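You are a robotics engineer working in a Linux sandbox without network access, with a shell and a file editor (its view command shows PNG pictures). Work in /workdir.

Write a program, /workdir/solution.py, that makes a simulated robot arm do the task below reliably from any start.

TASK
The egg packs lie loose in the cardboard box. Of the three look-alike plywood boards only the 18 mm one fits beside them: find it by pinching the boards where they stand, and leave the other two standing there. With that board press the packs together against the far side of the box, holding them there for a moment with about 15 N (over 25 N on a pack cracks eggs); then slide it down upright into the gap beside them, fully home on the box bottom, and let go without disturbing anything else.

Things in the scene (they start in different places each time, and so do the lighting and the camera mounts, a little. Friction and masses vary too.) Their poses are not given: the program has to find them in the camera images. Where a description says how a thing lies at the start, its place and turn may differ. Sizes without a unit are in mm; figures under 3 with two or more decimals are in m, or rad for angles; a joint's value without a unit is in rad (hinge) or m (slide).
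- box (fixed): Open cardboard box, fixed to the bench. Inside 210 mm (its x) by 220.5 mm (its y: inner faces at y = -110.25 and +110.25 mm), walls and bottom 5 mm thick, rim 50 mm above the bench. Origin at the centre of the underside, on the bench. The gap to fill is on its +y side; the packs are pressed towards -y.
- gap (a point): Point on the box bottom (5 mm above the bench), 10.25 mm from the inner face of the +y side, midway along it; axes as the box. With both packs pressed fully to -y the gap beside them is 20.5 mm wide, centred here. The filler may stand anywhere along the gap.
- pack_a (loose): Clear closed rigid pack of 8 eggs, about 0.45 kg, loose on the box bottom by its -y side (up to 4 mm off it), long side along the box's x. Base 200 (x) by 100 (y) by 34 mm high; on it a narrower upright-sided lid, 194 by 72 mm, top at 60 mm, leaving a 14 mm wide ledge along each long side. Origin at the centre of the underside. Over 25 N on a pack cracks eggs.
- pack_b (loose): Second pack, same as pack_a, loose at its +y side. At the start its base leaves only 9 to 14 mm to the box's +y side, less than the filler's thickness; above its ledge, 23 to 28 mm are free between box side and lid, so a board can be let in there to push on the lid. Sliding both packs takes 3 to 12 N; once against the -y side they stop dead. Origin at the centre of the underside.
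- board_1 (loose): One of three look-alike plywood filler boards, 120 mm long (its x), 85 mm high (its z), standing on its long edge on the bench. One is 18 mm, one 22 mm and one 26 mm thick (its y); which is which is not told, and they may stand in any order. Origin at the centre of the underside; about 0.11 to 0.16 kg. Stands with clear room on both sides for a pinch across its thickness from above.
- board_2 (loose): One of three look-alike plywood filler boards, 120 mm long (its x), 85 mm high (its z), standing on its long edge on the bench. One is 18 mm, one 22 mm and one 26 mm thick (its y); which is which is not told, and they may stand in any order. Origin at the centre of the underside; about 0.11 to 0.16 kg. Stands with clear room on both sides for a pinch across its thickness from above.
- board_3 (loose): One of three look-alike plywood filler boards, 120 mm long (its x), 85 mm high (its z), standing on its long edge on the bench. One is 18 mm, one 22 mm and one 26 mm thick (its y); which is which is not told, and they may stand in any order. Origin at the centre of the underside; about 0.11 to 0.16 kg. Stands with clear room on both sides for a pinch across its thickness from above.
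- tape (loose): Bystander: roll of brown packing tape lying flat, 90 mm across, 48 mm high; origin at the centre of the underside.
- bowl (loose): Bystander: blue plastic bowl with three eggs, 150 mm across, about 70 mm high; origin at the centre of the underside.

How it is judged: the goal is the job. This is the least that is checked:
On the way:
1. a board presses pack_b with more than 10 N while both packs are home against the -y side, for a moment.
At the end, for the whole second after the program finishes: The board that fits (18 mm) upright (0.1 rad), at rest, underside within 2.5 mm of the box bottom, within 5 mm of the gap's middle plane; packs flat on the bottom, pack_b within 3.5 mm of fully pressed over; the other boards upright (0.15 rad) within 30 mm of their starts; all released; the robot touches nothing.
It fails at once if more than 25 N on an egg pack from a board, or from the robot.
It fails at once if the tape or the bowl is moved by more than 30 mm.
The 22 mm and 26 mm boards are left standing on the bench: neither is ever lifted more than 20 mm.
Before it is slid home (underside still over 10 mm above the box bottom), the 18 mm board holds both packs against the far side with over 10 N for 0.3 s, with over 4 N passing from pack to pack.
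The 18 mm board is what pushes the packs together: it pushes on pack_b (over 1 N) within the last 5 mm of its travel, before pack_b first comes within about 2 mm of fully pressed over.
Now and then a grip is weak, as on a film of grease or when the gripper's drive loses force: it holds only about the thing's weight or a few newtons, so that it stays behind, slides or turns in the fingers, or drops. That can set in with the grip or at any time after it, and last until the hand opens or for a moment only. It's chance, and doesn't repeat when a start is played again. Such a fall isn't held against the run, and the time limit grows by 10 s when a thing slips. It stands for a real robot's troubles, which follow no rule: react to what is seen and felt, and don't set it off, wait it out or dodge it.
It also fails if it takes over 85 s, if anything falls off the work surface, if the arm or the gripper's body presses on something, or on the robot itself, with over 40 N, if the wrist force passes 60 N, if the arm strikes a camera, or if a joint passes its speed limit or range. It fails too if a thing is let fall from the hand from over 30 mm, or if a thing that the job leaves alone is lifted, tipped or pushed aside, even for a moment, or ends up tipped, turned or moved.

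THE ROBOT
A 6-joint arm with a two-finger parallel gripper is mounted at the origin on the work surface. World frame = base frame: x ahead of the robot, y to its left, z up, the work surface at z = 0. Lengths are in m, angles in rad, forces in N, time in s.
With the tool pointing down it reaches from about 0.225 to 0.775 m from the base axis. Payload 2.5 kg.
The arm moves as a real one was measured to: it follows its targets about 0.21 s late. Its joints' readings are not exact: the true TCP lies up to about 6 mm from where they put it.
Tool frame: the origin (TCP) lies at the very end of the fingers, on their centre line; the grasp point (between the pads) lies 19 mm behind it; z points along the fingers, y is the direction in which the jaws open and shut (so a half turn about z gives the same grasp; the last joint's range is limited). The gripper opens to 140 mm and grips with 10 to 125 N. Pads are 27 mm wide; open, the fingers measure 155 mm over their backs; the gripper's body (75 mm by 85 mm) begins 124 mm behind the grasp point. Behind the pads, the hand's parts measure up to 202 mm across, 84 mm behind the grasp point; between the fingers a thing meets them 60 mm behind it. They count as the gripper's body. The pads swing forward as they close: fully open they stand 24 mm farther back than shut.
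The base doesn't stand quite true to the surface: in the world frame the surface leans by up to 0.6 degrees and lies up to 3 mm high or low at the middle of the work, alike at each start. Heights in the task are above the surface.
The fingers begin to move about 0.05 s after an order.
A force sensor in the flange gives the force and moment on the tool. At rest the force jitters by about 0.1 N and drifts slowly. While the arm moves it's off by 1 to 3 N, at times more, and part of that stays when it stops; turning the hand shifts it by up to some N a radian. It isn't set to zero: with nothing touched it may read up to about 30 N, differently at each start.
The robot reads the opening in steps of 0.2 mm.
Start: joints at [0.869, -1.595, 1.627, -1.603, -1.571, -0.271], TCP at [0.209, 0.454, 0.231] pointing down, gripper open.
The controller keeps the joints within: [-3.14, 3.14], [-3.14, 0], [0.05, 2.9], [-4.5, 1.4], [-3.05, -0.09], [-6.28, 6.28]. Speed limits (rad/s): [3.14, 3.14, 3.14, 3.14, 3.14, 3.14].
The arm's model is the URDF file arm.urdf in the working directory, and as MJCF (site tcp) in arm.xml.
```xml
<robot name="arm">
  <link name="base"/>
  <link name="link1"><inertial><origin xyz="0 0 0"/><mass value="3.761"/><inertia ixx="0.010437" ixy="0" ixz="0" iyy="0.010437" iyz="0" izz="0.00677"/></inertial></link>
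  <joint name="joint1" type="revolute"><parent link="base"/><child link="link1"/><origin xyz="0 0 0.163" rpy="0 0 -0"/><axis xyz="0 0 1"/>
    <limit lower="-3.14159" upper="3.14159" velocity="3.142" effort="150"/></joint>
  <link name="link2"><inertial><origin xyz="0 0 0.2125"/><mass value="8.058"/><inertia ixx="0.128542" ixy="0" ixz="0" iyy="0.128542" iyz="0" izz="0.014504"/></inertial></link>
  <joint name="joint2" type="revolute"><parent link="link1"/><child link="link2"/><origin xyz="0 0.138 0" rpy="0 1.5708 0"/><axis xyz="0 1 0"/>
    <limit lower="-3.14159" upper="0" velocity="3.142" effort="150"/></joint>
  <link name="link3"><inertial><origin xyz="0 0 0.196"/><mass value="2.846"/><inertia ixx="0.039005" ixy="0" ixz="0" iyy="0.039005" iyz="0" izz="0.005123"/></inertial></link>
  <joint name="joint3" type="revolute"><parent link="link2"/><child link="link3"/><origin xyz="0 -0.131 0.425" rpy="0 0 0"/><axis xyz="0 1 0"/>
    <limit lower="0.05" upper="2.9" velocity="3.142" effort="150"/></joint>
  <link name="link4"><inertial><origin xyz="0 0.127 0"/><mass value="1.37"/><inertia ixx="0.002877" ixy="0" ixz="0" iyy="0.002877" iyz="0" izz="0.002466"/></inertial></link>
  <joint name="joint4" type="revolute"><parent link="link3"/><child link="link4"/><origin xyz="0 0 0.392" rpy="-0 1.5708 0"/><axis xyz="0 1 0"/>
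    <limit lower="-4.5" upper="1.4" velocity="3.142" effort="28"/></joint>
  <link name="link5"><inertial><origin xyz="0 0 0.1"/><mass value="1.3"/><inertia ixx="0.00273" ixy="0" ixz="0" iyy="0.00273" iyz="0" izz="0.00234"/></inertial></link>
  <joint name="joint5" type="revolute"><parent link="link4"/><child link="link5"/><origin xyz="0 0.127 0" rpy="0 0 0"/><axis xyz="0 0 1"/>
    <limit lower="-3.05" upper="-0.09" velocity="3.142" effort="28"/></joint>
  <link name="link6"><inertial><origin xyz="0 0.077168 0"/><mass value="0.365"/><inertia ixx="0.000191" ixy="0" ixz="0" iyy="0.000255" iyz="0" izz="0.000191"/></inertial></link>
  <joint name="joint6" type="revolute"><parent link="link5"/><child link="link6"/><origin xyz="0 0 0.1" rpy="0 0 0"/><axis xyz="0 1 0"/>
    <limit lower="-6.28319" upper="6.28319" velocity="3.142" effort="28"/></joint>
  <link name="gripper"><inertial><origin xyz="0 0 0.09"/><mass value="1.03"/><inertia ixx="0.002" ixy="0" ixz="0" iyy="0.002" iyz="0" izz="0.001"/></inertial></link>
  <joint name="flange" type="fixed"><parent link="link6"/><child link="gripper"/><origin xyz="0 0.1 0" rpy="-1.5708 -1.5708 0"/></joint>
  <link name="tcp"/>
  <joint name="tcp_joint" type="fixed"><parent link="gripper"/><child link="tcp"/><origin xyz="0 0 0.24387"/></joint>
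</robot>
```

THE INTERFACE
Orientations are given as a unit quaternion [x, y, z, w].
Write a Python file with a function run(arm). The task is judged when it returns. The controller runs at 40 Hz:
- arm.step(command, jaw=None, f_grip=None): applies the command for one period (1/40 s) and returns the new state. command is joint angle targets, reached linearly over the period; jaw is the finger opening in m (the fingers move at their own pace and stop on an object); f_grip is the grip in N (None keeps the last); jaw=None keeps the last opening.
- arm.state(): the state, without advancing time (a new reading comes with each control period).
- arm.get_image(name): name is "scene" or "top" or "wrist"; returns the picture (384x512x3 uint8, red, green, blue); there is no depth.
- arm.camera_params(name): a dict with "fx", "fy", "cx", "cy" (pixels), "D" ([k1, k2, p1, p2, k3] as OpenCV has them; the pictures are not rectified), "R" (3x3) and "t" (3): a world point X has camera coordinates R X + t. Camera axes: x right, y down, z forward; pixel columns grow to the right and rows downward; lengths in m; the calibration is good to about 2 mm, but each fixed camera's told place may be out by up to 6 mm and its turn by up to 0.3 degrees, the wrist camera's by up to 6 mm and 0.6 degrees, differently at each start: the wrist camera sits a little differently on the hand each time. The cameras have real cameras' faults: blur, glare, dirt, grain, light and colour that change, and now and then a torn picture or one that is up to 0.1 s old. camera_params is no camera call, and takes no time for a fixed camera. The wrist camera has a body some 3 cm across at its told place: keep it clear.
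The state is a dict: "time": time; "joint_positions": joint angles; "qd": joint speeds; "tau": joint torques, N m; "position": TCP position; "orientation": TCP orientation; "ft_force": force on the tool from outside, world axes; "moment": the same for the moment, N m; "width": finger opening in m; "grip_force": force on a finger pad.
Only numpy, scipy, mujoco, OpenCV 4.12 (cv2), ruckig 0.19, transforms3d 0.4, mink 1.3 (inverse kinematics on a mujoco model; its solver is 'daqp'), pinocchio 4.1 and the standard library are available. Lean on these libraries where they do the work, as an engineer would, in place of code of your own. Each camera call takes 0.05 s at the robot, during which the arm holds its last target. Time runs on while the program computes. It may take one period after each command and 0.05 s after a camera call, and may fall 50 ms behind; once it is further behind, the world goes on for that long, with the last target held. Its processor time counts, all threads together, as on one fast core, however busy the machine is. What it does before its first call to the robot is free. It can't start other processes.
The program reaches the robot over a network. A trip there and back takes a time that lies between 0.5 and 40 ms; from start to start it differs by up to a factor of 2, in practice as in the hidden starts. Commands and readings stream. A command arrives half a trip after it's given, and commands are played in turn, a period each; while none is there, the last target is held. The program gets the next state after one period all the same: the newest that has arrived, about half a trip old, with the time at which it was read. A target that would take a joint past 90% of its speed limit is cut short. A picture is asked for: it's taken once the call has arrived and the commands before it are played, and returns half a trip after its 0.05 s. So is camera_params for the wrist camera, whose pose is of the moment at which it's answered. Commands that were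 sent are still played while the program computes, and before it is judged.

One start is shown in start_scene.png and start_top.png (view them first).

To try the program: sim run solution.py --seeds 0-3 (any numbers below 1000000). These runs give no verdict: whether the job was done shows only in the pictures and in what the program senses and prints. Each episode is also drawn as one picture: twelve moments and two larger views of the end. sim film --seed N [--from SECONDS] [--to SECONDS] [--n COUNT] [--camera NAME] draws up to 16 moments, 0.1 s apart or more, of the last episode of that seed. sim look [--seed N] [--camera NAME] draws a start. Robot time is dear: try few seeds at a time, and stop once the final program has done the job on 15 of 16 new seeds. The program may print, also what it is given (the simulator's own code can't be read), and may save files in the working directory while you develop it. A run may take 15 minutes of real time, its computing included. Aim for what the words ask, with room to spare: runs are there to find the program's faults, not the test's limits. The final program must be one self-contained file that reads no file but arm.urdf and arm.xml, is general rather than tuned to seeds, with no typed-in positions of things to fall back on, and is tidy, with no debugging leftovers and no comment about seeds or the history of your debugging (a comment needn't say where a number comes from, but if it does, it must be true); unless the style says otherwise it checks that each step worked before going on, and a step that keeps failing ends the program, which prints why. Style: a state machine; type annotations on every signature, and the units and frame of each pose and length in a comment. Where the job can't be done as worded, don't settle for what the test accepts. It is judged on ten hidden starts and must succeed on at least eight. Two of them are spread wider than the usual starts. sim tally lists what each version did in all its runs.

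```bash
cd /workdir; ls -la; cat arm.xml; sim --help; nproc; python -V
```

View /workdir/start_scene.png

View /workdir/start_top.png

```text
total 536
drwxr-xr-x  3 agent agent   4096 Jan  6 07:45 .
drwxr-xr-x 23 root  root    4096 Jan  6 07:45 ..
-rw-r--r--  1 agent agent   2854 Jan  1  1970 arm.urdf
-rw-r--r--  1 agent agent   1910 Jan  1  1970 arm.xml
drwxr-xr-x  2 agent agent   4096 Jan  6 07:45 pics
-rw-r--r--  1 agent agent 271528 Jan  1  1970 start_scene.png
-rw-r--r--  1 agent agent 250678 Jan  1  1970 start_top.png
<mujoco model="arm">
  <compiler angle="radian" eulerseq="XYZ"/>
  <worldbody>
    <body name="link1" pos="0 0 0.163" euler="0 0 -0">
      <joint name="joint1" axis="0 0 1" range="-3.14159 3.14159" armature="2.92"/>
      <inertial pos="0 0 0" mass="3.761" fullinertia="0.010437 0.010437 0.00677 0 0 0"/>
      <body name="link2" pos="0 0.138 0" euler="0 1.5708 0">
        <joint name="joint2" axis="0 1 0" range="-3.14159 0" armature="2.93"/>
        <inertial pos="0 0 0.2125" mass="8.058" fullinertia="0.128542 0.128542 0.014504 0 0 0"/>
        <body name="link3" pos="0 -0.131 0.425" euler="0 0 0">
          <joint name="joint3" axis="0 1 0" range="0.05 2.9" armature="2.59"/>
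          <inertial pos="0 0 0.196" mass="2.846" fullinertia="0.039005 0.039005 0.005123 0 0 0"/>
          <body name="link4" pos="0 0 0.392" euler="-0 1.5708 0">
            <joint name="joint4" axis="0 1 0" range="-4.5 1.4" armature="0.304"/>
            <inertial pos="0 0.127 0" mass="1.37" fullinertia="0.002877 0.002877 0.002466 0 0 0"/>
            <body name="link5" pos="0 0.127 0" euler="0 0 0">
              <joint name="joint5" axis="0 0 1" range="-3.05 -0.09" armature="0.299"/>
              <inertial pos="0 0 0.1" mass="1.3" fullinertia="0.00273 0.00273 0.00234 0 0 0"/>
              <body name="link6" pos="0 0 0.1" euler="0 0 0">
                <joint name="joint6" axis="0 1 0" range="-6.28319 6.28319" armature="0.292"/>
                <inertial pos="0 0.077168 0" mass="0.365" fullinertia="0.000191 0.000255 0.000191 0 0 0"/>
                <body name="gripper" pos="0 0.1 0" euler="-1.5708 -1.5708 0">
                  <inertial pos="0 0 0.090" mass="1.03" diaginertia="0.002 0.002 0.001"/>
                  <site name="tcp" pos="0 0 0.24387"/>
                </body>
              </body>
            </body>
          </body>
        </body>
      </body>
    </body>
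  </worldbody>
</mujoco>usage: sim [-h] {run,look,film,tally} ...

positional arguments:
  {run,look,film,tally}

options:
  -h, --help            show this help message and exit
4
Python 3.13.15
```

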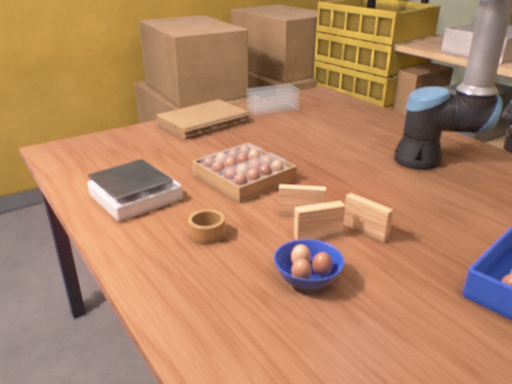

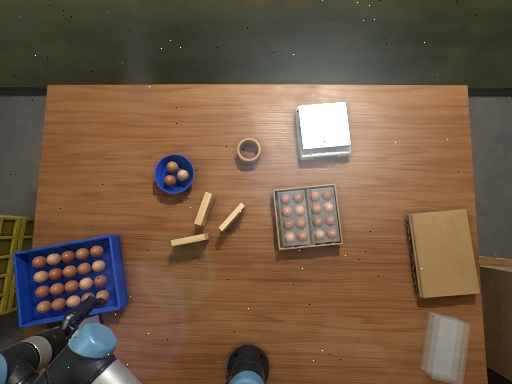

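```bash
cd /workdir; sim run --help; sim look --help; sim film --help; for s in 1 2 3 4 5 6; do sim look --seed $s --camera top; done; sim look --seed 1 --camera wrist; ls pics
```

```text
usage: sim run [-h] [--seeds SEEDS] [--film] program

positional arguments:
  program

options:
  -h, --help     show this help message and exit
  --seeds SEEDS
  --film
usage: sim look [-h] [--seed SEED] [--camera CAMERA]

options:
  -h, --help       show this help message and exit
  --seed SEED
  --camera CAMERA
usage: sim film [-h] [--seed SEED] [--from START] [--to STOP] [--n N]
                [--camera CAMERA]

options:
  -h, --help       show this help message and exit
  --seed SEED
  --from START
  --to STOP
  --n N
  --camera CAMERA
picture: /workdir/pics/look_1.png
picture: /workdir/pics/look_2.png
picture: /workdir/pics/look_3.png
picture: /workdir/pics/look_4.png
picture: /workdir/pics/look_5.png
picture: /workdir/pics/look_6.png
picture: /workdir/pics/look_7.png
look_1.png
look_2.png
look_3.png
look_4.png
look_5.png
look_6.png
look_7.png
```

```bash
cd /workdir; python -c "
import cv2,numpy as np
ims=[cv2.imread(f'pics/look_{i}.png') for i in range(1,8)]
print([i.shape for i in ims])
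cv2.imwrite('m.png',np.vstack([np.hstack(ims[:3]),np.hstack(ims[3:6])]))"
```

View /workdir/m.png

View /workdir/pics/look_7.png

```text
[(384, 512, 3), (384, 512, 3), (384, 512, 3), (384, 512, 3), (384, 512, 3), (384, 512, 3), (384, 512, 3)]
```

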